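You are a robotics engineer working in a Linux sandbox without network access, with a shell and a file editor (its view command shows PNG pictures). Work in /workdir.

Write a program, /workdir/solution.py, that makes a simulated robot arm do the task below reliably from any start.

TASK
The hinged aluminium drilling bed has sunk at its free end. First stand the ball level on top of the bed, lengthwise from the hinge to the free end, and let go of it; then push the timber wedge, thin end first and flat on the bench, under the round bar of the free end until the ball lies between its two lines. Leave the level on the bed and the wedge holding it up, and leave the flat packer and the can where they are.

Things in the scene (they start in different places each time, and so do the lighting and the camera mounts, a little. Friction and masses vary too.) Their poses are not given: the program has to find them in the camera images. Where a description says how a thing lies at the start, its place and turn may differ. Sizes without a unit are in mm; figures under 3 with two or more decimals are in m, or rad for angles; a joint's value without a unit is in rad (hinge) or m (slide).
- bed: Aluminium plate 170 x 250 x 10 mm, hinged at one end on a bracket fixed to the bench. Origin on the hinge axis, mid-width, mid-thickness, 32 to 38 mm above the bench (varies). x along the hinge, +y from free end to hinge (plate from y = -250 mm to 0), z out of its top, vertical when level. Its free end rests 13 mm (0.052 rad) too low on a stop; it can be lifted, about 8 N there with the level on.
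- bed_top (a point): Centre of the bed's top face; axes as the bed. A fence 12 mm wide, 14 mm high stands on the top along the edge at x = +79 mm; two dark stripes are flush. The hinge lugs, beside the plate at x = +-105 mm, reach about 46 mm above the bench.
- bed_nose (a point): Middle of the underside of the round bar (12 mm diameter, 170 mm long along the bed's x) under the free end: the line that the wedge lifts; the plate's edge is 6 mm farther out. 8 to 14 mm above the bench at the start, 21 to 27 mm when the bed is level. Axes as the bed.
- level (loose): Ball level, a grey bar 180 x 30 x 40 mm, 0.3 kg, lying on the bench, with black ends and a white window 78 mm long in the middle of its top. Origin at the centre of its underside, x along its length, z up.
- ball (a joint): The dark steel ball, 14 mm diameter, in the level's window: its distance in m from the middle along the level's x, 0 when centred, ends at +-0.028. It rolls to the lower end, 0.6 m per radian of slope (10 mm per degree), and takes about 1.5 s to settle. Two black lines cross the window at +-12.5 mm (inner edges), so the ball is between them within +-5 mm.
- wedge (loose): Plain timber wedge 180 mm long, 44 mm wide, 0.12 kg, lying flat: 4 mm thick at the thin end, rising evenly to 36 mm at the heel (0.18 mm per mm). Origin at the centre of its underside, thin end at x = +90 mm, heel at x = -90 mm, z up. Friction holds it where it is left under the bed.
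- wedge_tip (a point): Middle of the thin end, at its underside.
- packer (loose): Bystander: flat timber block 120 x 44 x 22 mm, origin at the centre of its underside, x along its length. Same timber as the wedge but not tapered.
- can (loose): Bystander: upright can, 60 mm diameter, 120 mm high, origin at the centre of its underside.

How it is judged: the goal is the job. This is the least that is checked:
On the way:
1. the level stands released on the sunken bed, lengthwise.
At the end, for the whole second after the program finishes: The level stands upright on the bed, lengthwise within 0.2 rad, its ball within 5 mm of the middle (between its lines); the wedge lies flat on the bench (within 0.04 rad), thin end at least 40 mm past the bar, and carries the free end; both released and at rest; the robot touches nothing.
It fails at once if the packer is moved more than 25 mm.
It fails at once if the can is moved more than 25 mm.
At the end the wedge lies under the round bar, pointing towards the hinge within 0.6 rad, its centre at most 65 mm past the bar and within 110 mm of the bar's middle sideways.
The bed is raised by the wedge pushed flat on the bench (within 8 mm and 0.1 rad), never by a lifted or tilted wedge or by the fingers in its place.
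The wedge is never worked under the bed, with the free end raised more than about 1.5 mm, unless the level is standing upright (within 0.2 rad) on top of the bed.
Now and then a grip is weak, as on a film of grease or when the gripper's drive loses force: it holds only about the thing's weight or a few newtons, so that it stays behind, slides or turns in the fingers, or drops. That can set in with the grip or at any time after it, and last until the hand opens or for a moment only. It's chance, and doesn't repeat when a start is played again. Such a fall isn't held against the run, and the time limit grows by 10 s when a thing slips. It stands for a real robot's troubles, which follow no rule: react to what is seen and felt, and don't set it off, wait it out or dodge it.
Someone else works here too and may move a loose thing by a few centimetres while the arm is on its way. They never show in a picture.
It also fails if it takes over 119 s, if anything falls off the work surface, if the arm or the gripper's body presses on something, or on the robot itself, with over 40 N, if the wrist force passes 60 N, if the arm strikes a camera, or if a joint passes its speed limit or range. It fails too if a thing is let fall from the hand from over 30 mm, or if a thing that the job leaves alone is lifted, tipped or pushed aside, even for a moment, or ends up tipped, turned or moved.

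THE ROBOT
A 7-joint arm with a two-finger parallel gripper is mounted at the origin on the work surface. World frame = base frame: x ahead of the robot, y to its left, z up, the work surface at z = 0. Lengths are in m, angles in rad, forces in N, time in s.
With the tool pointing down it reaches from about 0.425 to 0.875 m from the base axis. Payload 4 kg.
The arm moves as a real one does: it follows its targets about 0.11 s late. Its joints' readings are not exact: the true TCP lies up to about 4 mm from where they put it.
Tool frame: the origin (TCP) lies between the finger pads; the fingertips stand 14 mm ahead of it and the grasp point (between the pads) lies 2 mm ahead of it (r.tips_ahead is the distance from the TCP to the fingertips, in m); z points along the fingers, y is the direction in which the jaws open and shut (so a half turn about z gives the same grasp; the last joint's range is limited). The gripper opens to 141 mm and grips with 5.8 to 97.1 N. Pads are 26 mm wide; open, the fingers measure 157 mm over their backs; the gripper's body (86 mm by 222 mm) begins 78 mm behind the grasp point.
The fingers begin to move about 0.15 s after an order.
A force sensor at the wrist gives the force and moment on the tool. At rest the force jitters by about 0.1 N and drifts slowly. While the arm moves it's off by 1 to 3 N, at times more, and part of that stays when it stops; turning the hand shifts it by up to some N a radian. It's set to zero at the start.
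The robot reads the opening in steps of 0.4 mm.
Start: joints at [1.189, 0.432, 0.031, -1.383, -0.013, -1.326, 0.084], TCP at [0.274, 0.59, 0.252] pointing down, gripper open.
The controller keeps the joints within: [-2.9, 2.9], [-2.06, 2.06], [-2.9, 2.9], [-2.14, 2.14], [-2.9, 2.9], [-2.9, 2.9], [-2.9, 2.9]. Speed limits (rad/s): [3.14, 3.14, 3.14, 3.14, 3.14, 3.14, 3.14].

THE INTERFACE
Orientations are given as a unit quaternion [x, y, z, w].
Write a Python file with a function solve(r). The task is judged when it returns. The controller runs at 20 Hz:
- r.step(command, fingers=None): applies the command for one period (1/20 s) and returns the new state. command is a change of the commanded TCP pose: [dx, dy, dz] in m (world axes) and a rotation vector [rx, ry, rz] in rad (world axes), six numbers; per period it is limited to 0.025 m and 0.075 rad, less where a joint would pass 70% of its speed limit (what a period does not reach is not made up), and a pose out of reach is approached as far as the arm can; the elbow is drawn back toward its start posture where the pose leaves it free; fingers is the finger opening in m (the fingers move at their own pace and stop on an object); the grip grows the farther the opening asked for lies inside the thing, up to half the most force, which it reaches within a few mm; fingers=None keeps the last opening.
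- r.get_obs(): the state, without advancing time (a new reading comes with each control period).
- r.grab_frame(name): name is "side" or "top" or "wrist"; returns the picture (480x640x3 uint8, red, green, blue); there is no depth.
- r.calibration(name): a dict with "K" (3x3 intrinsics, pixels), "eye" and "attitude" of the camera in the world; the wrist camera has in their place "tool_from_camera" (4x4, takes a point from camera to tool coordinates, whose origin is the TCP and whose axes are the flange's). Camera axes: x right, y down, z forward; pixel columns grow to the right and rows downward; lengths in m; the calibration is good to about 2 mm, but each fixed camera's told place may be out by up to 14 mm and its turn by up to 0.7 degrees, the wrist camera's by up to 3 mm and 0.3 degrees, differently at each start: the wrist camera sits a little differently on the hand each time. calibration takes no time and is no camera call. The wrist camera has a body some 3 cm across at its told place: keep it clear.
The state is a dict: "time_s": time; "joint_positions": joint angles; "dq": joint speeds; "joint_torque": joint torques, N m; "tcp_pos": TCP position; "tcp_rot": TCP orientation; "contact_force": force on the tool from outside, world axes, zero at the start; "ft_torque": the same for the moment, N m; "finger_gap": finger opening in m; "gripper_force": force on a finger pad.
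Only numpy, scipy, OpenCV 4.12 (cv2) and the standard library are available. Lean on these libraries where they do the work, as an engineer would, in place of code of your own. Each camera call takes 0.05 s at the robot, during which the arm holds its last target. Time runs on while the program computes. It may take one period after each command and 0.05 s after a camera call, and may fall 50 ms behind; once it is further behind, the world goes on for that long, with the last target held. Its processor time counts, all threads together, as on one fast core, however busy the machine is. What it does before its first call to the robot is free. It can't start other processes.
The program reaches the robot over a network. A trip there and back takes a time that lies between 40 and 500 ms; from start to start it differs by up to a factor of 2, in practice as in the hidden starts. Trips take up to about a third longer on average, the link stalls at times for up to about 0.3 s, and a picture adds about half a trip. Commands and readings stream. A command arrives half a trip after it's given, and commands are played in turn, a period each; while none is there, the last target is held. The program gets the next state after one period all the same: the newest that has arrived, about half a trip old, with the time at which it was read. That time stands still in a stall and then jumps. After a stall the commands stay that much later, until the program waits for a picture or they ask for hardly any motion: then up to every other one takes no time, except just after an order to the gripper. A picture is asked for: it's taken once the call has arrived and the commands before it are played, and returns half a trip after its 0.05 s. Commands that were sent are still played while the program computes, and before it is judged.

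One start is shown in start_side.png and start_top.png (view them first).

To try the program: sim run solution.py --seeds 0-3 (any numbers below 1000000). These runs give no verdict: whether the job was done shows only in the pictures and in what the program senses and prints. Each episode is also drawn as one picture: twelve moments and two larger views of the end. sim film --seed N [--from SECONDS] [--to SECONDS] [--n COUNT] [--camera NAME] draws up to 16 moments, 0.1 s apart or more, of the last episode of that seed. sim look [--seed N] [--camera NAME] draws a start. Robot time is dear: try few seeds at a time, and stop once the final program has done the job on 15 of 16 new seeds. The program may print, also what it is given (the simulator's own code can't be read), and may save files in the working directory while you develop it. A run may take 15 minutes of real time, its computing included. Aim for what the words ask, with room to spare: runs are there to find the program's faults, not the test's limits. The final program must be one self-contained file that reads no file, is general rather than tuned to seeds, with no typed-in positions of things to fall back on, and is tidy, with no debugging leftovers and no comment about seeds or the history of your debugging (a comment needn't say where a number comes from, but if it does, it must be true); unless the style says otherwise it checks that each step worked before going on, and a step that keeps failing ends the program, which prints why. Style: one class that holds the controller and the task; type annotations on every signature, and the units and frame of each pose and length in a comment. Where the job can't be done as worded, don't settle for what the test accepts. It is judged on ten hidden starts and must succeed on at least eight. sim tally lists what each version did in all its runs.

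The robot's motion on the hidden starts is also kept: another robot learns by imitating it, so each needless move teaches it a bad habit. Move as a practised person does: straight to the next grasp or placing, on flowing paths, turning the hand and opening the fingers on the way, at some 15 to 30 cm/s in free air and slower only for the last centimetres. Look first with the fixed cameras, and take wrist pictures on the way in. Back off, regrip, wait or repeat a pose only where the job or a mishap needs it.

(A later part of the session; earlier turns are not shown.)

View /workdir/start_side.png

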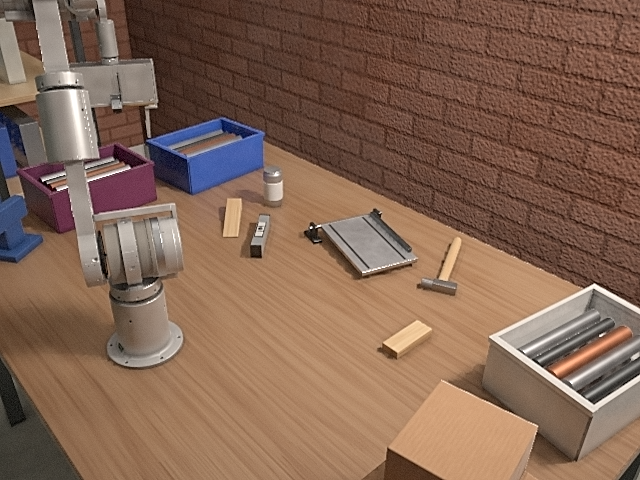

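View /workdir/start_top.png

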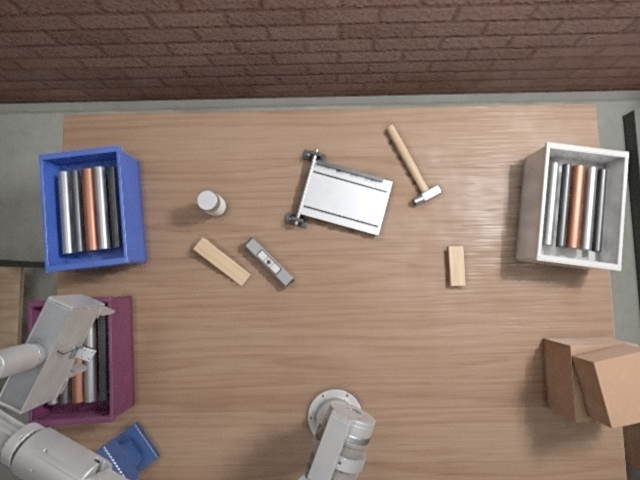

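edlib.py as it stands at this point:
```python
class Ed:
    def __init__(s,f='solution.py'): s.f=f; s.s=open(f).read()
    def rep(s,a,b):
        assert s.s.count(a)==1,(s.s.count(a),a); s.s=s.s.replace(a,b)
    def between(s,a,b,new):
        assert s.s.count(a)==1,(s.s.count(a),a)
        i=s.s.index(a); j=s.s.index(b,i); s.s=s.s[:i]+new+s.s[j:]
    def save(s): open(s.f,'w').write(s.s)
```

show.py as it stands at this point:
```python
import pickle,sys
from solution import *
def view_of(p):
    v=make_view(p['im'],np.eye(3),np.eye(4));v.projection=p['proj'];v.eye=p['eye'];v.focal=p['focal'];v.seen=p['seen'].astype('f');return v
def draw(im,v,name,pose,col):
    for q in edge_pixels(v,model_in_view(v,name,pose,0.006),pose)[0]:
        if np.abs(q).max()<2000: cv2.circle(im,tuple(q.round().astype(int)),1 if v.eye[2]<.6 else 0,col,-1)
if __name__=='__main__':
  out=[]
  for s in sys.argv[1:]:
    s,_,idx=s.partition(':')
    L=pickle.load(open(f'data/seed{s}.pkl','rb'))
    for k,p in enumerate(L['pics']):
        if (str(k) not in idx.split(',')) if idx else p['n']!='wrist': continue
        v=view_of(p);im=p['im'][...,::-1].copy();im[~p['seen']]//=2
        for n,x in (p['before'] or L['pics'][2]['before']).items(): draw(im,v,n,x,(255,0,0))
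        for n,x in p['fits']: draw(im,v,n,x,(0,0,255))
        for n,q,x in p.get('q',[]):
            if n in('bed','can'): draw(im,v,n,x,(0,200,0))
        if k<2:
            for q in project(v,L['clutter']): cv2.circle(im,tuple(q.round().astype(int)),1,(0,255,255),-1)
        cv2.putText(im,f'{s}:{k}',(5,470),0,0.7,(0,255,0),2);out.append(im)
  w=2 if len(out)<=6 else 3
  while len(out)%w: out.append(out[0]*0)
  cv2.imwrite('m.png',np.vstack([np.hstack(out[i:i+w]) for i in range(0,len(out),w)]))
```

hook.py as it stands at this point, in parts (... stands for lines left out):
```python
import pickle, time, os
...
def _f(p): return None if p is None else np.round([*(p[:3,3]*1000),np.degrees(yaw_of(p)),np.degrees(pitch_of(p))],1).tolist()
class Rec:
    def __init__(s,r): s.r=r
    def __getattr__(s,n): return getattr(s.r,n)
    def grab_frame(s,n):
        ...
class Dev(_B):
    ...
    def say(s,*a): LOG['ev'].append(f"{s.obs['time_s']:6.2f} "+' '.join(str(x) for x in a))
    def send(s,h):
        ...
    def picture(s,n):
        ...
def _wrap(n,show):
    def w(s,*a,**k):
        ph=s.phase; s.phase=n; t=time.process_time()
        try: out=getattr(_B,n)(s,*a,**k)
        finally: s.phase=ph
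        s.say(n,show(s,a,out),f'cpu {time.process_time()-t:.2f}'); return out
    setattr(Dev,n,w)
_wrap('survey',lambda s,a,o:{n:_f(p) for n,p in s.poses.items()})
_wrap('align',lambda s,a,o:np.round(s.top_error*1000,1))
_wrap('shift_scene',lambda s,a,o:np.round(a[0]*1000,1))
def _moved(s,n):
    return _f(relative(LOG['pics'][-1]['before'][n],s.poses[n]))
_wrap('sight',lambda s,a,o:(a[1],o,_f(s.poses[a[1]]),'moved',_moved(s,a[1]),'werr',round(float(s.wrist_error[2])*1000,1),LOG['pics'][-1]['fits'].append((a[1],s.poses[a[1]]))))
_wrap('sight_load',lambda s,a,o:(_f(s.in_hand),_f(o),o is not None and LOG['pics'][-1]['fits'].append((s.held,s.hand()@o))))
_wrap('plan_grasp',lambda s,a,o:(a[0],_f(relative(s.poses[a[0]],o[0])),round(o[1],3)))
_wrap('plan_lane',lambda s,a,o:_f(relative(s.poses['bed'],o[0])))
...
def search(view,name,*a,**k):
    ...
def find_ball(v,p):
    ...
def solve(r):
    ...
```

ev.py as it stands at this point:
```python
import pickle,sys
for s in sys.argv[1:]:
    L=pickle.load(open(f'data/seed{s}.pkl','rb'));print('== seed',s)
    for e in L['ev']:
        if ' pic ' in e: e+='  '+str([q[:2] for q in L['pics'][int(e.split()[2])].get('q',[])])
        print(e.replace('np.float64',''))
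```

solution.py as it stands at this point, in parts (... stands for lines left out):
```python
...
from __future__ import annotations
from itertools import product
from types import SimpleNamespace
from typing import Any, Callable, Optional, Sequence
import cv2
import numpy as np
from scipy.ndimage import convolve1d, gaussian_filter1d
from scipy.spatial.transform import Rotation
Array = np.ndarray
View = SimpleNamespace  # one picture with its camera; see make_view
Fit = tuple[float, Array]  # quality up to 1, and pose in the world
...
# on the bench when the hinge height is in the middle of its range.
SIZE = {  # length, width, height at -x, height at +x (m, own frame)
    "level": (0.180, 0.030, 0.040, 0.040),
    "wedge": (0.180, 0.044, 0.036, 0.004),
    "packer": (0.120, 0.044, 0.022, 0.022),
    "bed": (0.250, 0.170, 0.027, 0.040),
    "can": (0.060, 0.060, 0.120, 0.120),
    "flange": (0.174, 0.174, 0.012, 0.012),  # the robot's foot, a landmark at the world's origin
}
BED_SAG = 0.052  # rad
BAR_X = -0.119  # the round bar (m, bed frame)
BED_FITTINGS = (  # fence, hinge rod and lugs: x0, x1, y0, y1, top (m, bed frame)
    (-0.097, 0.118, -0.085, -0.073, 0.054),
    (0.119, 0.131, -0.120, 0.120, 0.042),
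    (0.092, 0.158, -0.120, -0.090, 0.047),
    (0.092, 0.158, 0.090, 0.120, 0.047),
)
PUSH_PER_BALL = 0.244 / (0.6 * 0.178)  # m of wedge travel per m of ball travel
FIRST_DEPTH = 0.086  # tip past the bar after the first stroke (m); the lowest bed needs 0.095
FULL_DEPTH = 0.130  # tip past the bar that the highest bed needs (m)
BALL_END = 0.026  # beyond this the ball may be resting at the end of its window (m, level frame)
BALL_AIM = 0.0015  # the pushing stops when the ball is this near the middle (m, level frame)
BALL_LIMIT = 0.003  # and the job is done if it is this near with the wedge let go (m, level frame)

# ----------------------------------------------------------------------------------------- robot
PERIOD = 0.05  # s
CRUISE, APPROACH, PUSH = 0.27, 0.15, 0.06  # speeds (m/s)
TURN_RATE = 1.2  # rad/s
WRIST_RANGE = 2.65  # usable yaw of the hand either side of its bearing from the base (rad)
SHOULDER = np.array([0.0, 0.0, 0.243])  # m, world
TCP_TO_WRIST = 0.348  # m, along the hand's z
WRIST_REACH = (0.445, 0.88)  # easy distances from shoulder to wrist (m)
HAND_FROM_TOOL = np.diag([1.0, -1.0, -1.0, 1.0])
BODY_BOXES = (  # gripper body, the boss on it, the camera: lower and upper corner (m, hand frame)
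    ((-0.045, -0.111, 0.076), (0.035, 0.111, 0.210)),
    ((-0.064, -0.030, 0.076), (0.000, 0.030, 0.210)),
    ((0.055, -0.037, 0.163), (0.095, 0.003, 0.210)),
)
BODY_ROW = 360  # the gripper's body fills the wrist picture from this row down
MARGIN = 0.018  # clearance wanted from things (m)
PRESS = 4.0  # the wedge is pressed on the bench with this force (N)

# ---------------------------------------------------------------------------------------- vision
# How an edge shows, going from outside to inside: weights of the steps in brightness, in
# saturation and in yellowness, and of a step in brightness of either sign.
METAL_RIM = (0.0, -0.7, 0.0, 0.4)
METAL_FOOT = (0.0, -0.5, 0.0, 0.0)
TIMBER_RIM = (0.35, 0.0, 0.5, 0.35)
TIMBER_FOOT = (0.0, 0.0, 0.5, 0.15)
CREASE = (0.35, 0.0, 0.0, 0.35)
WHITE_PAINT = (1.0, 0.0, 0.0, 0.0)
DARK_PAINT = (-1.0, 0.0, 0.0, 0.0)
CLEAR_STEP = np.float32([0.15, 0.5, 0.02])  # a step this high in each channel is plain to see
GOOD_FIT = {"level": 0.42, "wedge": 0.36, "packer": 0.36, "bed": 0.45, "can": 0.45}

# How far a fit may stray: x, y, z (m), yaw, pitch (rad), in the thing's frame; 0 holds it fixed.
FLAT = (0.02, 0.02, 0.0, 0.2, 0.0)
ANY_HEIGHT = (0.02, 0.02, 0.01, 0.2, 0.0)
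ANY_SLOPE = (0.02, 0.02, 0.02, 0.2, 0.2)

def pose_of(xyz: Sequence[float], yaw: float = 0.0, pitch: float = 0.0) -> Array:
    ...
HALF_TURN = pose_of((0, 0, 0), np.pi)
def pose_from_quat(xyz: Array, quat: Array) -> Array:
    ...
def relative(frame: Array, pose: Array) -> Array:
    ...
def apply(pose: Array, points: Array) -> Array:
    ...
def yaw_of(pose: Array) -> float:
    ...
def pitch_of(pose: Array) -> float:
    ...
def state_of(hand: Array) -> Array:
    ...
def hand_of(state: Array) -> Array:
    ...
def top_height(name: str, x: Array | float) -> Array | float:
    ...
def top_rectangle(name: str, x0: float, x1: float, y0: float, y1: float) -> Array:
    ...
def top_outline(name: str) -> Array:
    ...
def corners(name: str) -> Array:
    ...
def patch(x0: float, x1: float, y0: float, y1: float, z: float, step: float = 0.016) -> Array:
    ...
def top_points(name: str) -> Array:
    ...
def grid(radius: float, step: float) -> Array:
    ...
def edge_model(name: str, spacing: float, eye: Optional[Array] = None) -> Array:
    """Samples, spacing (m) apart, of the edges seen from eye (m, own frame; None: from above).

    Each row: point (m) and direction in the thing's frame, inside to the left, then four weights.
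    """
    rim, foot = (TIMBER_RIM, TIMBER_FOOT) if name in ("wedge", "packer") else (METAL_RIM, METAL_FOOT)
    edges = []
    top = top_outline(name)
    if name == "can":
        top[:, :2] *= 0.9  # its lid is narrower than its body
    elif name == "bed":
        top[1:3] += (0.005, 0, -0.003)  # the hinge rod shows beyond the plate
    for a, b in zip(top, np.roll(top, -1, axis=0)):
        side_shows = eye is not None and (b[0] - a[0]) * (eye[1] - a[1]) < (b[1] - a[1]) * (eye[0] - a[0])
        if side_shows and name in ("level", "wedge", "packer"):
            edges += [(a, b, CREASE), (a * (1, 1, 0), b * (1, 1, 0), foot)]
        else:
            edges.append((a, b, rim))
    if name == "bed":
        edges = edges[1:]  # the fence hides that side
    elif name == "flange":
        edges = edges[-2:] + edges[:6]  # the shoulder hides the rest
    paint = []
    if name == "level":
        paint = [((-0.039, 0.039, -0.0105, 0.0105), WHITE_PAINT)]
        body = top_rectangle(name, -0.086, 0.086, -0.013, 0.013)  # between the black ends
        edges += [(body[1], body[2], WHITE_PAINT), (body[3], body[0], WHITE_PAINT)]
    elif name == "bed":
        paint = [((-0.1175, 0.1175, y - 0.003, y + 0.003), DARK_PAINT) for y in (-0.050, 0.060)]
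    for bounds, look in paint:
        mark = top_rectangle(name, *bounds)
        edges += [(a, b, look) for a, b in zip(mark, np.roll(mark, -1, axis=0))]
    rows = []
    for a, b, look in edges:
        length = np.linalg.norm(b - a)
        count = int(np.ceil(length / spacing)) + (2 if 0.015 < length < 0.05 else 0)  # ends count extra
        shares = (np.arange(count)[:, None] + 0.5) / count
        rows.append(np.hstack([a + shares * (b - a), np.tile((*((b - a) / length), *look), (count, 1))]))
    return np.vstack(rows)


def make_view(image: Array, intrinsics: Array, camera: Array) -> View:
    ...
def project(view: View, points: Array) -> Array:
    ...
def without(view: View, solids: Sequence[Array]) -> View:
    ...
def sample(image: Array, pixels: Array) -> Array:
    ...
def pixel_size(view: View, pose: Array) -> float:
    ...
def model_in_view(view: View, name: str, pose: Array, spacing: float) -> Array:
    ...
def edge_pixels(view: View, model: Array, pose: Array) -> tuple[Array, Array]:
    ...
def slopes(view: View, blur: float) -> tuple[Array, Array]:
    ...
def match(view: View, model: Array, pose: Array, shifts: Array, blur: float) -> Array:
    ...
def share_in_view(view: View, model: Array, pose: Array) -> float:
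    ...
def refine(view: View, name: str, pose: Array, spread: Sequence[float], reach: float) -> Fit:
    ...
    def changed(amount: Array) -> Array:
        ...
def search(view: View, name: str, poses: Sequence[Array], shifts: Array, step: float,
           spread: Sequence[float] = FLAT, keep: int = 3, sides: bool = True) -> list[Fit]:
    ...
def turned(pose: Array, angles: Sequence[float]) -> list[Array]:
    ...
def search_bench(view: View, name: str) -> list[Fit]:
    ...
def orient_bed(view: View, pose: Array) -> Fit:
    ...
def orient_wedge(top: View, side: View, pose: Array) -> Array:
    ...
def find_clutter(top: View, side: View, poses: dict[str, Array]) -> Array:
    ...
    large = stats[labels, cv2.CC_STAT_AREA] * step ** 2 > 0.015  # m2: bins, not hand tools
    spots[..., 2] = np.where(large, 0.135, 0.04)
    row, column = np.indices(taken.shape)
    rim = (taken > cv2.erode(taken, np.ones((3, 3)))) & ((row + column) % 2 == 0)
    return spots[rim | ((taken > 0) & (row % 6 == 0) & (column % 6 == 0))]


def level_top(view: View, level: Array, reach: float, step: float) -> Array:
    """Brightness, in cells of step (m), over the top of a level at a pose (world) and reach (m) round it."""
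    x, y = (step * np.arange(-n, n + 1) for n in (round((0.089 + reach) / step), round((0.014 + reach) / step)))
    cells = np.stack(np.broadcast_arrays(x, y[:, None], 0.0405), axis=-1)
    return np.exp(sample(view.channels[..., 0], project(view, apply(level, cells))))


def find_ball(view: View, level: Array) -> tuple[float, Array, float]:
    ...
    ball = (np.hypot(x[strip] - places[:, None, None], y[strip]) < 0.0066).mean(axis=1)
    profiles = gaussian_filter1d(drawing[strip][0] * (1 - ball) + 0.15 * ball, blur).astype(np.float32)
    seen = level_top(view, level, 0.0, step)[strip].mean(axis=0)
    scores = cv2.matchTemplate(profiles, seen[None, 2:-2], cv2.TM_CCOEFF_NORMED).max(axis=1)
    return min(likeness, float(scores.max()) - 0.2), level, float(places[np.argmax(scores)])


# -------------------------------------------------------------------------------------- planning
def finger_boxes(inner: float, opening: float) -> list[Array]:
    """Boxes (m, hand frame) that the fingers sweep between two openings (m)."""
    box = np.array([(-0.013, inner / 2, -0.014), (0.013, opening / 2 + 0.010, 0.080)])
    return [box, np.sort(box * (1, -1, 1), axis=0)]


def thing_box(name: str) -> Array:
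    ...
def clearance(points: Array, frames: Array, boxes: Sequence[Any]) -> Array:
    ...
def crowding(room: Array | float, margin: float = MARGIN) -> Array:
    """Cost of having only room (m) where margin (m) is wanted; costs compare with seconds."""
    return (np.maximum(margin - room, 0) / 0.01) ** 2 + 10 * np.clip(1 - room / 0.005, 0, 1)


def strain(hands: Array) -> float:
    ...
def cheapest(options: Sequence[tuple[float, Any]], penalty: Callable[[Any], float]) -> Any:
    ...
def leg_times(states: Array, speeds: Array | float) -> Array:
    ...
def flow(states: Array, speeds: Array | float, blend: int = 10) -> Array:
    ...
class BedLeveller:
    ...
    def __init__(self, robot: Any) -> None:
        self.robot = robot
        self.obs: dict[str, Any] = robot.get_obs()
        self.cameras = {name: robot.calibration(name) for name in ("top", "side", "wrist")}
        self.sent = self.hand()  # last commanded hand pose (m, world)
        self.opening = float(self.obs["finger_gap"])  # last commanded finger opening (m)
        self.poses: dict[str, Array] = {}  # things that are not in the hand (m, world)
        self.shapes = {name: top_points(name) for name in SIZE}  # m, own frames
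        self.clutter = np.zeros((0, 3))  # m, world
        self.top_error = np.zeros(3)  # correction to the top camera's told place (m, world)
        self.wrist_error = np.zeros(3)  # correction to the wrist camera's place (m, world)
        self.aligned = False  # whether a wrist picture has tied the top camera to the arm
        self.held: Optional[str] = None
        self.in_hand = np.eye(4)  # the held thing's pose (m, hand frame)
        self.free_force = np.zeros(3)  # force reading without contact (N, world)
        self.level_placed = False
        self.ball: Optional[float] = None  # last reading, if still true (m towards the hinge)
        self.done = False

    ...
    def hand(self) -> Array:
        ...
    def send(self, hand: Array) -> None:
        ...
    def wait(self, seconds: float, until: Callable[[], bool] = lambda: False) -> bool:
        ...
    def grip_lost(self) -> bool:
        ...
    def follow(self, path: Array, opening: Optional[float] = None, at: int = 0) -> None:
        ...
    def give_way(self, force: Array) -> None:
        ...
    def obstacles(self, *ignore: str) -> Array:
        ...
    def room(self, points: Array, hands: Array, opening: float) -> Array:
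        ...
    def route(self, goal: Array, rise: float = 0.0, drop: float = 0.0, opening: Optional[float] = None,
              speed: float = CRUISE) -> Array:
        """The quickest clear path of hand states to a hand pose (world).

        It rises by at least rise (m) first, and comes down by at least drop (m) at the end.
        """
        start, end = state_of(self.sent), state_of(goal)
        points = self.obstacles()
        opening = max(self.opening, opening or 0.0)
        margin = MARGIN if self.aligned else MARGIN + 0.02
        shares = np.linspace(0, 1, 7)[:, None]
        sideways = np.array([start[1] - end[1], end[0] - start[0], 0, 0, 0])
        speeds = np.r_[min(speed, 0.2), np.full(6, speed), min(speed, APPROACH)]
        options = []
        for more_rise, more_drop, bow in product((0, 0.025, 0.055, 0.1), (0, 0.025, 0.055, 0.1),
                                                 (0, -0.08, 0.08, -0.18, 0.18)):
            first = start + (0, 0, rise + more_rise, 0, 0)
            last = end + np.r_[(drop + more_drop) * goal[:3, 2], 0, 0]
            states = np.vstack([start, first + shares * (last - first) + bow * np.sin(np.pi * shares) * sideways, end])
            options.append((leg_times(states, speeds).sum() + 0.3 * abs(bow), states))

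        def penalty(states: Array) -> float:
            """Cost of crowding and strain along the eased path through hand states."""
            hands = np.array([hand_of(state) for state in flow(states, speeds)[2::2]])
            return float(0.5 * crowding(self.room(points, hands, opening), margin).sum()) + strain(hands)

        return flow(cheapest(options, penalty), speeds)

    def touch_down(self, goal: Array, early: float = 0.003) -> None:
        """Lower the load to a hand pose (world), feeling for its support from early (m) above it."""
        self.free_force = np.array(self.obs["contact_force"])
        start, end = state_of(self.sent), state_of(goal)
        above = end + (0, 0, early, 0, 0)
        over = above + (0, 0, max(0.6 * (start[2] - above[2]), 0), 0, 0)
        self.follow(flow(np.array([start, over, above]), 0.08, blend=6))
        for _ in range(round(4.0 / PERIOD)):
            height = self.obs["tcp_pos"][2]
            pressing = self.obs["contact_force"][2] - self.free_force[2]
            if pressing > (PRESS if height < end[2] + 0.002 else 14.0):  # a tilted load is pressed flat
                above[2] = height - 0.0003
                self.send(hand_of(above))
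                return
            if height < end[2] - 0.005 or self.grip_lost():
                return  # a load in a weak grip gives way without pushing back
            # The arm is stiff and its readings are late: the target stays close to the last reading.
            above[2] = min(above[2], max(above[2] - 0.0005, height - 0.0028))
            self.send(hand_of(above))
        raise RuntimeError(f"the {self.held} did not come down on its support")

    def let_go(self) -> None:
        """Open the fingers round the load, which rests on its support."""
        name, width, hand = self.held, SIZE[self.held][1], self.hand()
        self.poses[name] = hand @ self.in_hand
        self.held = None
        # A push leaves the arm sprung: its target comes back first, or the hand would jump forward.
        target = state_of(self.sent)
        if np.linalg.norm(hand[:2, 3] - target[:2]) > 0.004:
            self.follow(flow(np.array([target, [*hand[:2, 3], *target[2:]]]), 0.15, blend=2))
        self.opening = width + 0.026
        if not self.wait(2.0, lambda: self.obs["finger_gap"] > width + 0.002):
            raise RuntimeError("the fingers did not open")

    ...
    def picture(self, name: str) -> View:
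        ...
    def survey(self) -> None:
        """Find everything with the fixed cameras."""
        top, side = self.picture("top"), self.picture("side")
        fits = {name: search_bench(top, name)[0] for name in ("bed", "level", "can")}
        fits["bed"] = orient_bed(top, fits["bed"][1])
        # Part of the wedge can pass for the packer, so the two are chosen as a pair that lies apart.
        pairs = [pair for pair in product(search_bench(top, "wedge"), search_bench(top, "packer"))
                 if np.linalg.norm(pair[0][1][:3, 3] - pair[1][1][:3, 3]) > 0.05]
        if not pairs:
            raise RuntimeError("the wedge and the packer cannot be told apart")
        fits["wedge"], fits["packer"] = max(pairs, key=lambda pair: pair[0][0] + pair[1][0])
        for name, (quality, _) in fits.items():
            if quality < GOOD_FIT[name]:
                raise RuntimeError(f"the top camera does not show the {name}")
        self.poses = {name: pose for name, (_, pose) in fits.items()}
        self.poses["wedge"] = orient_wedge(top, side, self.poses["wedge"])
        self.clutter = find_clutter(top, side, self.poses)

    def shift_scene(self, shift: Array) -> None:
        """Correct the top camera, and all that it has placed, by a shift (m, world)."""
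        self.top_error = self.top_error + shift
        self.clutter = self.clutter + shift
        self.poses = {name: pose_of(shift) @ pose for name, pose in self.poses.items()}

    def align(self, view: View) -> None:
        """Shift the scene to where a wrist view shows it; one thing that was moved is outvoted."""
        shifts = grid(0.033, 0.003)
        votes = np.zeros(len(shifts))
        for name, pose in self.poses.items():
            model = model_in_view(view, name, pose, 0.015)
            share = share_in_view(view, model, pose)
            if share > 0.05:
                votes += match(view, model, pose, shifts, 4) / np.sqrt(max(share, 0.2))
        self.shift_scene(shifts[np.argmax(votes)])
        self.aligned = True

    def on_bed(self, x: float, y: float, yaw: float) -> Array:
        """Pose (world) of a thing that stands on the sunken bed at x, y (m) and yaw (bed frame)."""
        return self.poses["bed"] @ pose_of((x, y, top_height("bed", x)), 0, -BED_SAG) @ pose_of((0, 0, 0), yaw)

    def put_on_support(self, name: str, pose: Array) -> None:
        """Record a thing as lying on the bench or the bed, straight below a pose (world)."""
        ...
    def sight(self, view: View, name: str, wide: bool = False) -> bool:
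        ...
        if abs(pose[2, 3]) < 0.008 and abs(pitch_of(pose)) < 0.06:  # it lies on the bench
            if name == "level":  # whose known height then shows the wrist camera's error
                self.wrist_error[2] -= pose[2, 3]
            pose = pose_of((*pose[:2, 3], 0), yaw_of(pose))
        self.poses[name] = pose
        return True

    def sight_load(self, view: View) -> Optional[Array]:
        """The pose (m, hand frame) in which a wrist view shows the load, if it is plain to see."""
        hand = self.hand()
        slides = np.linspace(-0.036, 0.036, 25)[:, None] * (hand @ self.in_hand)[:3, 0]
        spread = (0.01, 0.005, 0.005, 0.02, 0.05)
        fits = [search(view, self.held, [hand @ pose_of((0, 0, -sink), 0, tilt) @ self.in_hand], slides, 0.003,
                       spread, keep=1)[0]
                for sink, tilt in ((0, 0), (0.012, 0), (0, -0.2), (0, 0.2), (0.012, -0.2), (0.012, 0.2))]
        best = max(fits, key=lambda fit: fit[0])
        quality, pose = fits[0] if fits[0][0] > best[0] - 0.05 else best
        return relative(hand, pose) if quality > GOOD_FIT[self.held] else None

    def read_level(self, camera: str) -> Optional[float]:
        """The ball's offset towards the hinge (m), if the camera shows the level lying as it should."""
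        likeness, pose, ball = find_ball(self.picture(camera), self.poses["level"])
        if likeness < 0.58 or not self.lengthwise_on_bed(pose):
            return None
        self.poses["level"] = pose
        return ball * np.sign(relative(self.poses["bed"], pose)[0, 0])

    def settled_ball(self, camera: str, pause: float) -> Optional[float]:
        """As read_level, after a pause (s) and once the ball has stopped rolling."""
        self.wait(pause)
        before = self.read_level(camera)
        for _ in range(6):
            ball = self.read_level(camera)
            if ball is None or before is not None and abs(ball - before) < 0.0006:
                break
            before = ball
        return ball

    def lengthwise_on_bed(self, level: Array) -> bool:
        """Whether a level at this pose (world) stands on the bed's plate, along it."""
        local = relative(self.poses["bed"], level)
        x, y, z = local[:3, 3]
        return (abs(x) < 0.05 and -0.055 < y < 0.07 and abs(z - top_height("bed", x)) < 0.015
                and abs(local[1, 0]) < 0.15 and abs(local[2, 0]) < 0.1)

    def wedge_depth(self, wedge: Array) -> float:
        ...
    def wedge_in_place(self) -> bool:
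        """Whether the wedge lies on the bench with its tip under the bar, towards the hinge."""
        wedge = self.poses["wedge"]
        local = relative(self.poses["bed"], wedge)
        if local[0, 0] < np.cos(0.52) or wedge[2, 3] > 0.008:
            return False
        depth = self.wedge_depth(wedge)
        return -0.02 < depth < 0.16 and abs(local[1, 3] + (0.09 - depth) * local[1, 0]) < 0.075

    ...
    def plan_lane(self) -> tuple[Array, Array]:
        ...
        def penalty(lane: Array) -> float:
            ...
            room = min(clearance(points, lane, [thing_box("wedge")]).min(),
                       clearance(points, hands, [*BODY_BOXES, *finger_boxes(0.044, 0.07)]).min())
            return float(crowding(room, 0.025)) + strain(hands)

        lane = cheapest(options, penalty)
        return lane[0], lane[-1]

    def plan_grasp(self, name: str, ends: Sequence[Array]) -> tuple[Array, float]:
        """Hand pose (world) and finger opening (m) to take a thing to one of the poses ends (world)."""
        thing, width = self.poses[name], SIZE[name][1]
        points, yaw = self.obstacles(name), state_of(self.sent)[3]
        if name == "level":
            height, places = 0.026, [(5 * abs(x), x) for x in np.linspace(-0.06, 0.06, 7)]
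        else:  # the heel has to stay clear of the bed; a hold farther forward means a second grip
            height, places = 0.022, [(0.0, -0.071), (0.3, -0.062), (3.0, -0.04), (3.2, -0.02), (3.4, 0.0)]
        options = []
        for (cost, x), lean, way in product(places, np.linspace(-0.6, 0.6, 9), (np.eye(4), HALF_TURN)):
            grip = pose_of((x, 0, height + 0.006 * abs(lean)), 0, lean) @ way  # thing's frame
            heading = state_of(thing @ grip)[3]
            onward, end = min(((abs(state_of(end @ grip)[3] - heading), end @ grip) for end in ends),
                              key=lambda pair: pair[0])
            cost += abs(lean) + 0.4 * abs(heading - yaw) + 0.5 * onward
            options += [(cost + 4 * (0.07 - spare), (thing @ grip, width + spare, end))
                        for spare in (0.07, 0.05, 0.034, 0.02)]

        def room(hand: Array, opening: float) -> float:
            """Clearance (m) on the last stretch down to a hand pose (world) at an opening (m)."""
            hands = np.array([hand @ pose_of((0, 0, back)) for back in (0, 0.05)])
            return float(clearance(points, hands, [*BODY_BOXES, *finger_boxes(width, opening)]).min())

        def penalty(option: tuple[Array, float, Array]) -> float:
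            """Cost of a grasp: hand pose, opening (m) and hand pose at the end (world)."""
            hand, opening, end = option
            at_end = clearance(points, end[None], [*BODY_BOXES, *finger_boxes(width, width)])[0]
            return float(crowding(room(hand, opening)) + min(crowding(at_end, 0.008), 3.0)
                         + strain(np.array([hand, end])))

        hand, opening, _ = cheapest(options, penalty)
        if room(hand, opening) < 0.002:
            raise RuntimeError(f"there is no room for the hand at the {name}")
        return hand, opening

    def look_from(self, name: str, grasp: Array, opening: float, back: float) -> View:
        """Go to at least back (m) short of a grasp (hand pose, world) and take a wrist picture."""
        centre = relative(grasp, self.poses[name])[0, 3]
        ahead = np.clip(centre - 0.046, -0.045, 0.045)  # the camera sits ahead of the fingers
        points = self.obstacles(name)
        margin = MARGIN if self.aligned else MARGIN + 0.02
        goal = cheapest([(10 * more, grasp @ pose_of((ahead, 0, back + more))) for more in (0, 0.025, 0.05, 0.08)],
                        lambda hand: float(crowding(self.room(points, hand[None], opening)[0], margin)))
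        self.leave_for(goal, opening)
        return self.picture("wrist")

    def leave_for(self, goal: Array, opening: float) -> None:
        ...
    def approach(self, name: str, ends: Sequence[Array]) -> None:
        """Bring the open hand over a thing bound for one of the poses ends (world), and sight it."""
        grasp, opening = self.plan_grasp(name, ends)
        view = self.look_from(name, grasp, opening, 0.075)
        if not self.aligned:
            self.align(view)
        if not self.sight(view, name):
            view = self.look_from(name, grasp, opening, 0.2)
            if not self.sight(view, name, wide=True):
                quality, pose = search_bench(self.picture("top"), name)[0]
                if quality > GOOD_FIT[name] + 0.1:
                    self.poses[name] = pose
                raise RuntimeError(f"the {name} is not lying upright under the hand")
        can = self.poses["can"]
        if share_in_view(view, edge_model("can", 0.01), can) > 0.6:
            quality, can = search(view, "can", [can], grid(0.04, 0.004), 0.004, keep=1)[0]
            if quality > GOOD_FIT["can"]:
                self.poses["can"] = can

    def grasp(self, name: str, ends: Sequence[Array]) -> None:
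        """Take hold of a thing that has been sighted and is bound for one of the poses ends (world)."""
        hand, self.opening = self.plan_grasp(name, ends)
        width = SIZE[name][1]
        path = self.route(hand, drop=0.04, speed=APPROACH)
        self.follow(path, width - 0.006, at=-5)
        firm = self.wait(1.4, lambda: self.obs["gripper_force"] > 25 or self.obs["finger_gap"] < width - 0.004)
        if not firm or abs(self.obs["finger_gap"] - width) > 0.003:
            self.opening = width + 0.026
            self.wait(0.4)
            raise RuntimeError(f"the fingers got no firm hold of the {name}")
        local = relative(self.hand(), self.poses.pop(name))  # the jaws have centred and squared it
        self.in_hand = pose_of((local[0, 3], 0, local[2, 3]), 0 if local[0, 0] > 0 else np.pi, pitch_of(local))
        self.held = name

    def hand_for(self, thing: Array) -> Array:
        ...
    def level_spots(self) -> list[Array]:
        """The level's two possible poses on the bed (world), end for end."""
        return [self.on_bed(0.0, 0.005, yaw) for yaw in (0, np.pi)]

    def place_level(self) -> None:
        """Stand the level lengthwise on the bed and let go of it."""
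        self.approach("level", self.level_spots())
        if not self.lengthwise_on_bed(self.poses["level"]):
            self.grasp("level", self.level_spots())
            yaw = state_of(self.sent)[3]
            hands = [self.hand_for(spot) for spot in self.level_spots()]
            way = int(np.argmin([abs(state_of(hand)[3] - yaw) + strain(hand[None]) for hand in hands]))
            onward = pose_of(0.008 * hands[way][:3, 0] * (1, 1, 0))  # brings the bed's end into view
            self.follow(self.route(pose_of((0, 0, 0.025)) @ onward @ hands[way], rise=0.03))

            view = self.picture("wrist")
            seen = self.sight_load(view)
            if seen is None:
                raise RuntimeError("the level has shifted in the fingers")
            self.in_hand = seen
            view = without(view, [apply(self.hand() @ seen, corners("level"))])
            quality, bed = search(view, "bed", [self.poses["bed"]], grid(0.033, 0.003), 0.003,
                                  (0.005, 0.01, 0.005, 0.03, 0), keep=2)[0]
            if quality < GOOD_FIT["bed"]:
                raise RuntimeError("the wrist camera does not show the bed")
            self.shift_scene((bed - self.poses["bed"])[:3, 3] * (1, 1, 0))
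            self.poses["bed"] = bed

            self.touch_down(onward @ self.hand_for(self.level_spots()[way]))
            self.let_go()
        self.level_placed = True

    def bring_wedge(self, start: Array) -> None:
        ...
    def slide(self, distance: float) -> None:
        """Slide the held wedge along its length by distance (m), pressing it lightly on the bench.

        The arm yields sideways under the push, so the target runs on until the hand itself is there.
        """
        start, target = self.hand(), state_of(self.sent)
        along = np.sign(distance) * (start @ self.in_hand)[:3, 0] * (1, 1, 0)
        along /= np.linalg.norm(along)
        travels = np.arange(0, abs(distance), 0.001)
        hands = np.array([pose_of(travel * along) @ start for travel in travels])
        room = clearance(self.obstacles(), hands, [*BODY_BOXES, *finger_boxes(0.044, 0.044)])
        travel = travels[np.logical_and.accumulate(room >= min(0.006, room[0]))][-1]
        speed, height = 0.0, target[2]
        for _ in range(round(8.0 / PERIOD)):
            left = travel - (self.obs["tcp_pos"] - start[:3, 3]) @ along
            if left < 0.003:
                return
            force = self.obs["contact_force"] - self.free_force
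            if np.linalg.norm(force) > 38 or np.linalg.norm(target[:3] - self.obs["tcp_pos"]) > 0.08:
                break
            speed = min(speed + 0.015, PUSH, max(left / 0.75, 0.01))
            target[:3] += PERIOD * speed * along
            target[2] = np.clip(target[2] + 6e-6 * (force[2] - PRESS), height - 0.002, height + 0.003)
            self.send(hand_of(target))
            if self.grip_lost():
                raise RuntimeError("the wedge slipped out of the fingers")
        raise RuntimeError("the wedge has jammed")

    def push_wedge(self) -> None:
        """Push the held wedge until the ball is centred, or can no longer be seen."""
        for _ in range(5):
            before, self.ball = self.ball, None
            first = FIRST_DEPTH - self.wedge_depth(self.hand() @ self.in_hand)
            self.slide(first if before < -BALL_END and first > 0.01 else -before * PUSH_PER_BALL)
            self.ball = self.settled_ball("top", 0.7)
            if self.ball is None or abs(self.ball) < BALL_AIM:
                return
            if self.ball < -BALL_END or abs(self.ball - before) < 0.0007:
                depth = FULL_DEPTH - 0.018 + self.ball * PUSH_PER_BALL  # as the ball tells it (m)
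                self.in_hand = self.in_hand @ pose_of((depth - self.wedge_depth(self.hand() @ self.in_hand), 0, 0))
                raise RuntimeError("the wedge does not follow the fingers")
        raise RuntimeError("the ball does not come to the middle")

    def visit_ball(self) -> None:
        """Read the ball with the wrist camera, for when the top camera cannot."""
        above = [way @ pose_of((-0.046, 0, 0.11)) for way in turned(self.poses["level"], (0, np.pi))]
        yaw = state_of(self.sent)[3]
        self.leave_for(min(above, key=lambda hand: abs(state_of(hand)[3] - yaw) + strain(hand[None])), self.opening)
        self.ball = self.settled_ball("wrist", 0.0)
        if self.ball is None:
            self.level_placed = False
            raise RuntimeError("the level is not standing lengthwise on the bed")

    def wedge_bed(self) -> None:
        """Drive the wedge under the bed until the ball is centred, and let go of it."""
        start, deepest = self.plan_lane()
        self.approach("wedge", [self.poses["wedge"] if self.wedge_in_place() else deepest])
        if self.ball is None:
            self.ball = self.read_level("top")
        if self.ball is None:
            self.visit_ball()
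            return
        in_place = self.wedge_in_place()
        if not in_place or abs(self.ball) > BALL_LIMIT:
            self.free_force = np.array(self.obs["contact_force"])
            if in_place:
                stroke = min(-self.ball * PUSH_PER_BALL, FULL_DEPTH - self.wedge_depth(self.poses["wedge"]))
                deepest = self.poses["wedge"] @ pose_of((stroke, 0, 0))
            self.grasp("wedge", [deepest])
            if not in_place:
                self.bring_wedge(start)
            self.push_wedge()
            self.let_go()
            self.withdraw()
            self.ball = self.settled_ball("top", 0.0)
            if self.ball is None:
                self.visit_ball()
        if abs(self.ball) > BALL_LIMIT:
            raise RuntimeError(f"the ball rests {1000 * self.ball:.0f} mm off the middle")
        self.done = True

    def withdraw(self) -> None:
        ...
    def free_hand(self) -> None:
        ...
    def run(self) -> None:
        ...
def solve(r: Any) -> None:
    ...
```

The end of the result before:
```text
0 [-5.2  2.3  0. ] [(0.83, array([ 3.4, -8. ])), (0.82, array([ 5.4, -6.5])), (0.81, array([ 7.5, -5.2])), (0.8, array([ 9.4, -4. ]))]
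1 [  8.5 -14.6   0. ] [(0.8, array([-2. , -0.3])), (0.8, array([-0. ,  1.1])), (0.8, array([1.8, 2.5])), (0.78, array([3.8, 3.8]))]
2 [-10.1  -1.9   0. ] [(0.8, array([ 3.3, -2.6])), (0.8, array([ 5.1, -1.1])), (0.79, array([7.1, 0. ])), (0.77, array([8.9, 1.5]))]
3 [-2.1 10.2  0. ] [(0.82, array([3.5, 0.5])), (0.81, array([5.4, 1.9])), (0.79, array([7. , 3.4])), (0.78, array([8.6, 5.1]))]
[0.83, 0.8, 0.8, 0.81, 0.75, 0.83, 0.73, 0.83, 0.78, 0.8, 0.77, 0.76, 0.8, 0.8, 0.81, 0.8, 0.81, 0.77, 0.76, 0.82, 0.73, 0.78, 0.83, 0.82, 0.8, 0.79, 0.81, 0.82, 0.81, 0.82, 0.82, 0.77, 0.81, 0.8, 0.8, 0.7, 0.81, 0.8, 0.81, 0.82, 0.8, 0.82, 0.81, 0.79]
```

```bash
cd /workdir; python3 - <<'E'
from edlib import *
e=Ed()
e.rep("(0.174, 0.174, 0.012, 0.012)","(0.165, 0.165, 0.012, 0.012)")
e.rep('"can": 0.45}','"can": 0.45, "flange": 0.5}')
e.rep('''        body = top_rectangle(name, -0.086''','''        if eye is not None and np.linalg.norm(eye) < 0.4:  # from near by the window's frame shows
            paint.append(((-0.0425, 0.0425, -0.0125, 0.0125), DARK_PAINT))
        body = top_rectangle(name, -0.086''')
e.rep("for name in SIZE}  # m, own frames","for name in SIZE if name != \"flange\"}  # m, own frames")
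e.rep('''        self.clutter = find_clutter(top, side, self.poses)
''','''        self.clutter = find_clutter(top, side, self.poses)
        quality, flange = search(top, "flange", [np.eye(4)], grid(0.036, 0.003), 0.003, (0.02, 0.02, 0, 0, 0))[0]
        if quality > GOOD_FIT["flange"]:
            self.shift_scene(-flange[:3, 3])
''')
e.between("    def align(self","    def on_bed(","")
e.rep('''        self.aligned = False  # whether a wrist picture has tied the top camera to the arm
''','''        self.doubt = 0.012  # how far the scene may be off until the wrist camera has seen it (m)
''')
e.s=e.s.replace("MARGIN if self.aligned else MARGIN + 0.02","MARGIN + self.doubt")
e.rep('''        if not self.aligned:
            self.align(view)
        if not self.sight(view, name):''','''        expected = self.poses[name]
        if not self.sight(view, name):''')
e.rep('''        can = self.poses["can"]
''','''        seen = self.poses[name]
        shift = (seen - expected)[:3, 3] * (1, 1, 0)
        if np.linalg.norm(shift) < self.doubt:  # the top camera's error; more than that is a move
            self.shift_scene(shift)
            self.poses[name] = seen
            self.doubt = 0.0
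        can = self.poses["can"]
''')
e.rep('''            self.poses["bed"] = bed

''','''            self.poses["bed"], self.doubt = bed, 0.0

''')
# in-hand fit
e.between("    def sight_load(","    def read_level(",'''    def sight_load(self, view: View) -> Optional[Array]:
        """The pose (m, hand frame) in which a wrist view shows the load, if it is plain to see."""
        name, hand = self.held, self.hand()
        slides = np.array(list(product(np.linspace(-0.036, 0.036, 25), np.linspace(-0.004, 0.004, 5), [0])))
        slides = slides @ (hand @ self.in_hand)[:3, :3].T

        def fit(sink: float, tilt: float, shifts: Array, spread_x: float = 0.01) -> Fit:
            """The best fit with the load sunk (m) and tilted (rad) in the jaws and shifted (m, world)."""
            start = hand @ pose_of((0, 0, -sink), 0, tilt) @ self.in_hand
            return search(view, name, [start], shifts, 0.002, (spread_x, 0.005, 0.005, 0.02, 0.04), keep=1)[0]

        quality, pose = fit(0, 0, slides)
        if quality < GOOD_FIT[name] + 0.12:
            slipped = max((fit(sink, tilt, slides) for sink, tilt in product((0, 0.012), (-0.2, 0, 0.2))),
                          key=lambda found: found[0])
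            quality, pose = slipped if slipped[0] > quality + 0.1 else (quality, pose)
        model = model_in_view(view, name, pose, 0.005)
        ends = model[np.abs(model[:, 4]) > 0.9]
        if match(view, ends, pose, np.zeros((1, 3)), 1)[0] < 0.3 * max(share_in_view(view, ends, pose), 0.15):
            quality, pose = fit(0, 0, slides[60:65], 0.0)  # no end shows, so no slide can be told
        return relative(hand, pose) if quality > GOOD_FIT[name] else None

''')
e.between("    def settled_ball(","    def lengthwise_on_bed(","")
e.rep('''        likeness, pose, ball = find_ball(self.picture(camera), self.poses["level"])
''','''        level = self.poses["level"]
        level = level if relative(self.poses["bed"], level)[0, 0] > 0 else level @ HALF_TURN
        likeness, pose, ball = find_ball(self.picture(camera), level)
''')
e.rep('''return ball * np.sign(relative(self.poses["bed"], pose)[0, 0])''','return ball')
e.rep('''            self.ball = self.settled_ball("top", 0.7)''','''            self.wait(SETTLE)
            self.ball = self.read_level("top")''')
e.rep('self.settled_ball("wrist", 0.0)','self.read_level("wrist")')
e.rep('self.settled_ball("top", 0.0)','self.read_level("top")')
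e.rep("BALL_AIM =","SETTLE = 0.8  # wait between the easing end of a stroke and asking for a picture of the ball (s)\nBALL_AIM =")
# ball template: hinge half and window only
e.between("def level_top(","# -------------------------------------------------------------------------------------- planning",'''def level_top(view: View, level: Array, x: Array, y: Array) -> Array:
    """Brightness on a grid x, y (m, own frame) in the top of a level at a pose (world)."""
    cells = np.stack(np.broadcast_arrays(x, y[:, None], 0.0405), axis=-1)
    return np.exp(sample(view.channels[..., 0], project(view, apply(level, cells))))


def find_ball(view: View, level: Array) -> tuple[float, Array, float]:
    """Match a drawing of the level's window and +x end near a pose (world); the arm may hide the rest.

    Returns the likeness, up to 1, the level's pose (world) and the ball's x (m, level frame).
    """
    cell = 0.0005  # m
    x, y = cell * np.arange(-92, 181), cell * np.arange(-28, 29)  # m, level frame
    along, across = np.meshgrid(np.abs(x), np.abs(y))
    drawing = np.full(along.shape, 0.55, np.float32)
    drawing[(along > 0.086) | (along < 0.0425) & (across < 0.0125)] = 0.15  # end and window frame
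    drawing[(along < 0.039) & (across < 0.0105) & (np.abs(along - 0.0134) > 0.0009)] = 1.0
    blur = max(0.8 * pixel_size(view, level), 0.0015) / cell
    template = cv2.GaussianBlur(drawing, (0, 0), blur)
    for stride, reach, turns in ((4, 24, np.linspace(-0.24, 0.24, 7)), (1, 6, np.linspace(-0.04, 0.04, 5))):
        wider = [axis[0] + stride * cell * np.arange(-reach, len(axis[::stride]) + reach) for axis in (x, y)]
        fits = []
        for pose in turned(level, turns):
            scores = cv2.matchTemplate(level_top(view, pose, *wider), template[::stride, ::stride],
                                       cv2.TM_CCOEFF_NORMED)
            _, likeness, _, peak = cv2.minMaxLoc(scores)
            fits.append((likeness, pose @ pose_of((*(np.array(peak) - reach) * stride * cell, 0))))
        likeness, level = max(fits, key=lambda fit: fit[0])
    window, middle = np.abs(x) < 0.0441, np.abs(y) < 0.0051
    places = np.arange(-0.029, 0.0291, cell / 2)
    ball = (np.hypot(x[window] - places[:, None, None], y[middle, None]) < 0.0066).mean(axis=1)
    profiles = gaussian_filter1d(drawing[len(y) // 2, window] * (1 - ball) + 0.15 * ball, blur)
    seen = level_top(view, level, x[window][2:-2], y[middle]).mean(axis=0, keepdims=True)
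    scores = cv2.matchTemplate(profiles.astype(np.float32), seen, cv2.TM_CCOEFF_NORMED).max(axis=1)
    return min(likeness, float(scores.max()) - 0.2), level, float(places[np.argmax(scores)])


''')
e.rep("self.on_bed(0.0, 0.005, yaw)","self.on_bed(0.0, 0.005, yaw)")
# touch down
e.between("    def touch_down(","    def let_go(",'''    def touch_down(self, goal: Array, early: float = 0.003) -> None:
        """Lower the load to a hand pose (world), feeling for its support from early (m) above it."""
        self.free_force = np.array(self.obs["contact_force"])
        start, end = state_of(self.sent), state_of(goal)
        height, speed, stamp = start[2], 0.0, None
        for tick in range(1, round(6.0 / PERIOD)):
            measured = self.obs["tcp_pos"][2]
            pressing = self.obs["contact_force"][2] - self.free_force[2]
            if pressing > (PRESS if measured < end[2] + early else 14.0):  # a tilted load is pressed flat
                self.send(hand_of(np.r_[state_of(self.sent)[:2], measured - 0.0003, state_of(self.sent)[3:]]))
                return
            if measured < end[2] - 0.004 or self.grip_lost():
                return  # a load in a weak grip gives way without pushing back
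            speed = min(speed + 0.015, 0.1, np.sqrt(CREEP ** 2 + 0.4 * max(height - end[2] - early - 0.001, 0)))
            if speed > 2 * CREEP or self.obs["time_s"] != stamp:  # no creeping on stale readings
                height -= PERIOD * speed
            stamp = self.obs["time_s"]
            state = start + (end - start) * np.sin(np.pi / 2 * min(tick / 10, 1)) ** 2
            self.send(hand_of(np.r_[state[:2], height, state[3:]]))
        raise RuntimeError(f"the {self.held} did not come down on its support")

''')
e.rep("CRUISE, APPROACH, PUSH = 0.27, 0.15, 0.06","CRUISE, APPROACH, PUSH, CREEP = 0.27, 0.15, 0.07, 0.008")
# slide
e.between("        speed, height = 0.0, target[2]","            target[:3] += PERIOD",'''        speed, coming, height = 0.0, 0.0, target[2]  # coming: travel ordered but not yet seen (m)
        for _ in range(round(8.0 / PERIOD)):
            left = travel - (self.obs["tcp_pos"] - start[:3, 3]) @ along - coming
            if left < 0.0012 and coming < 0.006:
                return
            force = self.obs["contact_force"] - self.free_force
            if np.linalg.norm(force) > 38 or np.linalg.norm(target[:3] - self.obs["tcp_pos"]) > 0.09:
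                break
            speed = min(speed + 0.02, PUSH, max(left / 0.25, 0.0))
            coming += PERIOD * (speed - coming / PUSH_LAG)
''')
e.rep("TURN_RATE =","PUSH_LAG = 0.47  # by this the hand's readings trail its target in a push (s)\nTURN_RATE =")
# grasp planning
e.rep("[(0.0, -0.071), (0.3, -0.062), (3.0, -0.04), (3.2, -0.02), (3.4, 0.0)]","[(4 * (x + 0.071), x) for x in (-0.071, -0.062, -0.04, -0.02, 0.0)]")
e.rep('''            at_end = clearance(points, end[None], [*BODY_BOXES, *finger_boxes(width, width)])[0]
            return float(crowding(room(hand, opening)) + min(crowding(at_end, 0.008), 3.0)
                         + strain(np.array([hand, end])))
''','''            hindrance = min(self.hindrance(end, points), REGRIP) if name == "wedge" else 0.0
            return float(crowding(room(hand, opening))) + strain(np.array([hand, end])) + hindrance
''')
e.rep('''    def plan_grasp(''','''    def hindrance(self, hand: Array, points: Array) -> float:
        """Cost of ending the push at a hand pose (world): points (m, world) in the way, the ball hidden."""
        room = clearance(points, hand[None], [*BODY_BOXES, *finger_boxes(0.044, 0.044)])[0]
        window = self.poses["level"][:3, 3] + (0, 0, 0.04) - 0.046 * self.poses["bed"][:3, 0]
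        ray = self.cameras["top"]["eye"] - window
        wrist = hand[:3, 3] + TCP_TO_WRIST * hand[:3, 2] - window
        passing = np.linalg.norm(np.cross(wrist, ray)) / np.linalg.norm(ray)
        return float(crowding(room, 0.008)) + (max(WRIST_RADIUS - passing, 0) / 0.015) ** 2

    def plan_grasp(''')
e.rep("WRIST_REACH =","WRIST_RADIUS = 0.15  # the wrist's motors hide this much round it from the top camera (m)\nWRIST_REACH =")
e.rep("PRESS = 4.0","REGRIP = 3.0  # cost of a second grip; costs compare with seconds\nPRESS = 4.0")
e.rep("wanted; costs compare with seconds.","wanted.")
e.rep('''        hand, self.opening = self.plan_grasp(name, ends)
        width = SIZE[name][1]
        path = self.route(hand, drop=0.04, speed=APPROACH)
        self.follow(path, width - 0.006, at=-5)
''','''        hand, opening = self.plan_grasp(name, ends)
        width = SIZE[name][1]
        from_above = self.sent[2, 3] > hand[2, 3] + 0.03
        if from_above:
            self.opening = opening
        self.follow(self.route(hand, drop=0.04 * from_above, speed=APPROACH), width - 0.006, at=-5)
''')
e.between("        in_place = self.wedge_in_place()\n        if not in_place or","            self.let_go()\n            self.withdraw()",'''        if not self.wedge_in_place():
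            self.grasp("wedge", [deepest])
            self.bring_wedge(start)
            if self.hindrance(self.hand_for(deepest), self.obstacles()) > REGRIP:
                self.let_go()  # that hold was forced by where the wedge lay, and will not do for the push
        if self.held or abs(self.ball) > BALL_LIMIT:
            if not self.held:
                wedge = self.poses["wedge"]
                stroke = FULL_DEPTH - self.wedge_depth(wedge)
                if self.ball > -BALL_END:
                    stroke = min(stroke, -self.ball * PUSH_PER_BALL)
                self.grasp("wedge", [wedge @ pose_of((stroke, 0, 0))])
            self.push_wedge()
''')
e.rep('''        self.follow(self.route(hand, drop=0.04 * from_above, speed=APPROACH), width - 0.006, at=-5)
''','''        self.follow(self.route(hand, drop=0.04 * from_above, speed=APPROACH), width - 0.006, at=-5)
        self.free_force = np.array(self.obs["contact_force"])
''')
e.rep("return -0.02 < depth < 0.16","return -0.04 < depth < 0.16")
e.rep("with its tip under the bar, towards the hinge","with its tip at or under the bar, towards the hinge")
# route: do not carry over loose things
e.rep('''            return float(0.5 * crowding(self.room(points, hands, opening), margin).sum()) + strain(hands)
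''','''            cost = 0.5 * crowding(self.room(points, hands, opening), margin).sum() + strain(hands)
            if self.held:  # a load can droop or drop, so it had better not pass over loose things
                below = thing_box(self.held) - ((0, 0, 0.3), (0, 0, 0))
                cost += 0.15 * (clearance(loose, hands @ self.in_hand, [below]) < 0.01).sum()
            return float(cost)
''')
e.rep('''        points = self.obstacles()
        opening = max''','''        points, loose = self.obstacles(), self.obstacles("bed")
        opening = max''')
e.save()
h=Ed('hook.py');h.between("_wrap('align'","_wrap('shift_scene'","");h.save()
E
python3 - <<'E'
import pickle,numpy as np,types
from solution import *
from show import view_of
np.set_printoptions(precision=1,suppress=True,linewidth=200)
f=lambda p:None if p is None else np.r_[p[:3,3]*1000,np.degrees([yaw_of(p),pitch_of(p)])]
import solution
_s=search
def sr(*a,**k):
    o=_s(*a,**k);print('   q %.2f'%o[0][0],end='');return o
solution.search=sr
for s in range(4):
    L=pickle.load(open(f'data/seed{s}.pkl','rb'))
    for k,p in enumerate(L['pics']):
        if p['n']=='wrist' and p['held']:
            me=types.SimpleNamespace(held=p['held'],in_hand=p['in_hand'],hand=lambda:p['hand'])
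            print('\n',s,k,p['held'],f(p['in_hand']),f(BedLeveller.sight_load(me,view_of(p))))
        if any(q[0]=='ball' for q in p.get('q',[])):
            lv=L['poses']['level'];lv=lv if relative(L['poses']['bed'],lv)[0,0]>0 else lv@HALF_TURN
            a,b,c=find_ball(view_of(p),lv);print('    ball',s,k,p['n'],round(a,2),round(c*1000,2))
E
```

```text
   q 0.63
 0 3 level [ -1.7   0.  -26.5   0.   -0.1] [ -1.9   0.1 -29.1   0.3   0.3]
    ball 0 5 top 0.78 -28.25
   q 0.60
 0 6 wedge [ 70.2   0.  -22.3   0.   -0.1] [ 72.9   0.1 -21.3   0.4   0. ]
    ball 0 7 top 0.72 -2.25
    ball 0 8 top 0.71 -2.0
    ball 0 9 top 0.7 -0.5
    ball 0 10 top 0.72 0.0
    ball 0 11 top 0.74 0.0
    ball 0 12 top 0.74 0.0
    ball 0 13 wrist 0.68 0.5
   q 0.62
 1 3 level [ -0.2   0.  -26.5   0.   -0.1] [ -0.7   3.  -29.1   0.3   0.3]
    ball 1 5 top 0.78 -28.0
   q 0.54   q 0.57
 1 6 wedge [ 72.    0.  -21.8   0.   -0.1] [ 72.    2.6 -20.4   0.   -0. ]
    ball 1 7 top 0.79 -18.0
    ball 1 8 top 0.79 -17.75
    ball 1 9 top 0.77 1.0
    ball 1 10 top 0.77 1.0
    ball 1 11 top 0.77 0.75
    ball 1 12 top 0.77 0.75
    ball 1 13 wrist 0.73 1.0
   q 0.22   q 0.55   q 0.22   q 0.57   q 0.46   q 0.56   q 0.52
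 2 3 level [-16.9   0.  -26.4   0.   -0.1] [-24.9   0.5 -20.7   0.1  10.8]
    ball 2 5 top 0.78 -28.75
   q 0.77
 2 6 wedge [ 69.6   0.  -21.1   0.   -0.2] [ 72.8   0.4 -20.5   0.5  -0.1]
    ball 2 7 top 0.79 -13.0
    ball 2 8 top 0.79 -12.5
    ball 2 9 top 0.78 1.0
    ball 2 10 top 0.78 0.75
    ball 2 11 top 0.78 0.25
    ball 2 12 top 0.78 0.5
    ball 2 13 wrist 0.7 1.25
   q 0.55
 3 3 level [ -1.5   0.  -26.5 180.    0.1] [  -0.9    0.7  -26.3 -180.    -0.2]
    ball 3 5 top 0.75 -29.0
   q 0.74
 3 6 wedge [  4.    0.  -21.6   0.  -17.3] [  6.    0.4 -16.4   0.1 -18.5]
    ball 3 7 top 0.38 29.0
    ball 3 8 top 0.38 29.0
    ball 3 9 top 0.49 29.0
    ball 3 10 top 0.48 29.0
    ball 3 11 wrist 0.73 -28.5
    ball 3 12 wrist 0.73 -28.25
    ball 3 14 top 0.79 -17.5
    ball 3 15 top 0.79 -17.5
    ball 3 16 top 0.63 2.25
    ball 3 17 top 0.62 3.0
    ball 3 18 top 0.6 1.75
    ball 3 19 top 0.4 -29.0
    ball 3 20 wrist 0.65 3.0
    ball 3 21 wrist 0.65 3.25
    ball 3 23 top 0.67 0.25
    ball 3 24 top 0.66 0.0
    ball 3 25 top 0.65 -0.5
    ball 3 26 top 0.65 -0.5
    ball 3 27 wrist 0.7 0.25
```

```bash
cd /workdir; cat > t7.py <<'E'
import pickle,numpy as np,sys
from solution import *
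from show import view_of
np.set_printoptions(precision=2,suppress=True,linewidth=200)
def edges(v,pose,axis,other,z):
    t=np.arange(-.1,.1,.0001) if z is not None else np.arange(-.14,.14,.0001)
    P=np.zeros((len(other),len(t),3));P[...,axis]=t;P[...,1-axis]=np.array(other)[:,None];P[...,2]=z if z is not None else top_height('bed',P[...,0])
    px=project(v,apply(pose,P));pr=np.exp(sample(v.channels[...,0],px)).mean(0);ok=sample(v.seen,px).min(0)>.99
    g=gaussian_filter1d(pr,3,order=1)*ok/pr.max()*1000
    from scipy.signal import find_peaks
    return [(round(t[i]*1000,1),'+' if g[i]>0 else '-') for i in find_peaks(abs(g),height=9,distance=8)[0]]
fmt=lambda l:' '.join(f'{a}{b}' for a,b in l)
for s in range(4):
    L=pickle.load(open(f'data/seed{s}.pkl','rb'));p=L['pics'][2];v=view_of(p)
    pose=refine(v,'level',p['fits'][0][1],ANY_HEIGHT,.002)[1]
    print(s,'z',round(pose[2,3]*1000,1),'x',fmt(edges(v,pose,0,np.r_[np.linspace(-.009,-.0075,5),np.linspace(.0075,.009,5)],.04)))
    print('   y',fmt(edges(v,pose,1,np.linspace(.018,.035,15),.04)),' | ',fmt(edges(v,pose,1,np.linspace(.05,.08,15),.04)))
    p=L['pics'][3];v=view_of(p);b=p['q'][-1][2]
    print('   bed y',fmt(edges(v,b,1,np.linspace(.06,.08,15),None)),' x',fmt(edges(v,b,0,np.linspace(.059,.061,5),None)))
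    p=L['pics'][4];v=view_of(p);print('   wedge z',refine(v,'wedge',p['fits'][0][1],ANY_HEIGHT,.002)[1][2,3]*1000)
E
python3 t7.py
```

```text
0 z 1.1 x -90.4- -85.2+ -43.2- -39.8+ -14.6- -12.9+ 12.2- 13.8+ 38.9- 42.9+ 84.9- 90.2+
   y -15.1+ -12.4- -10.0+ 10.4- 12.5+ 14.8-  |  -14.3+ 14.8-
   bed y -73.1+ -53.2- -46.7+ -6.8+ 33.2+ 56.4- 63.2+ 84.5-  x 118.1+ 122.6- 125.7+ 127.8- 139.6-
   wedge z -1.2327512498285293
1 z -0.1 x -90.4- -85.5+ -43.5- -39.8+ -14.9- -13.1+ 12.1- 13.7+ 38.8- 42.8+ 85.0- 90.3+ 94.8-
   y -12.5- -10.2+ 10.2- 12.3+  |  -14.3+ 14.8-
   bed y -73.2+ -53.4- -46.7+ -2.2+ 37.4+ 56.2- 63.3+ 84.2-  x 116.8+ 121.2- 122.8+ 126.7-
   wedge z 1.3257297627415066
2 z -0.8 x -43.0- -39.6+ -14.6- -12.9+ 11.7- 13.4+ 39.1- 42.9+ 85.1- 90.4+
   y -14.7+ -12.6- -10.3+ 10.3- 12.3+ 14.5-  |  -14.7+ 14.6-
   bed y -87.7- -75.3+ -53.4- -46.8+ -34.4+ 5.5+ 56.4- 63.5+ 84.1- 128.2-  x 118.1+ 126.8+ 129.2-
   wedge z -1.4903305961996933
3 z -0.8 x -91.1- -87.3- -85.7+ -43.2- -39.6+ -14.0- -12.4+ 12.9- 14.6+ 39.7- 43.3+ 85.4- 90.7+
   y -12.6- -10.5+ 10.1- 12.6+ 14.7-  |  -14.4+ 14.1-
   bed y -89.7- -69.4+ -53.3- -46.6+ 6.1- 45.3- 56.2- 63.3+ 84.0-  x 118.4+ 122.7- 124.4+ 129.0-
   wedge z 5.174050635630422
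```

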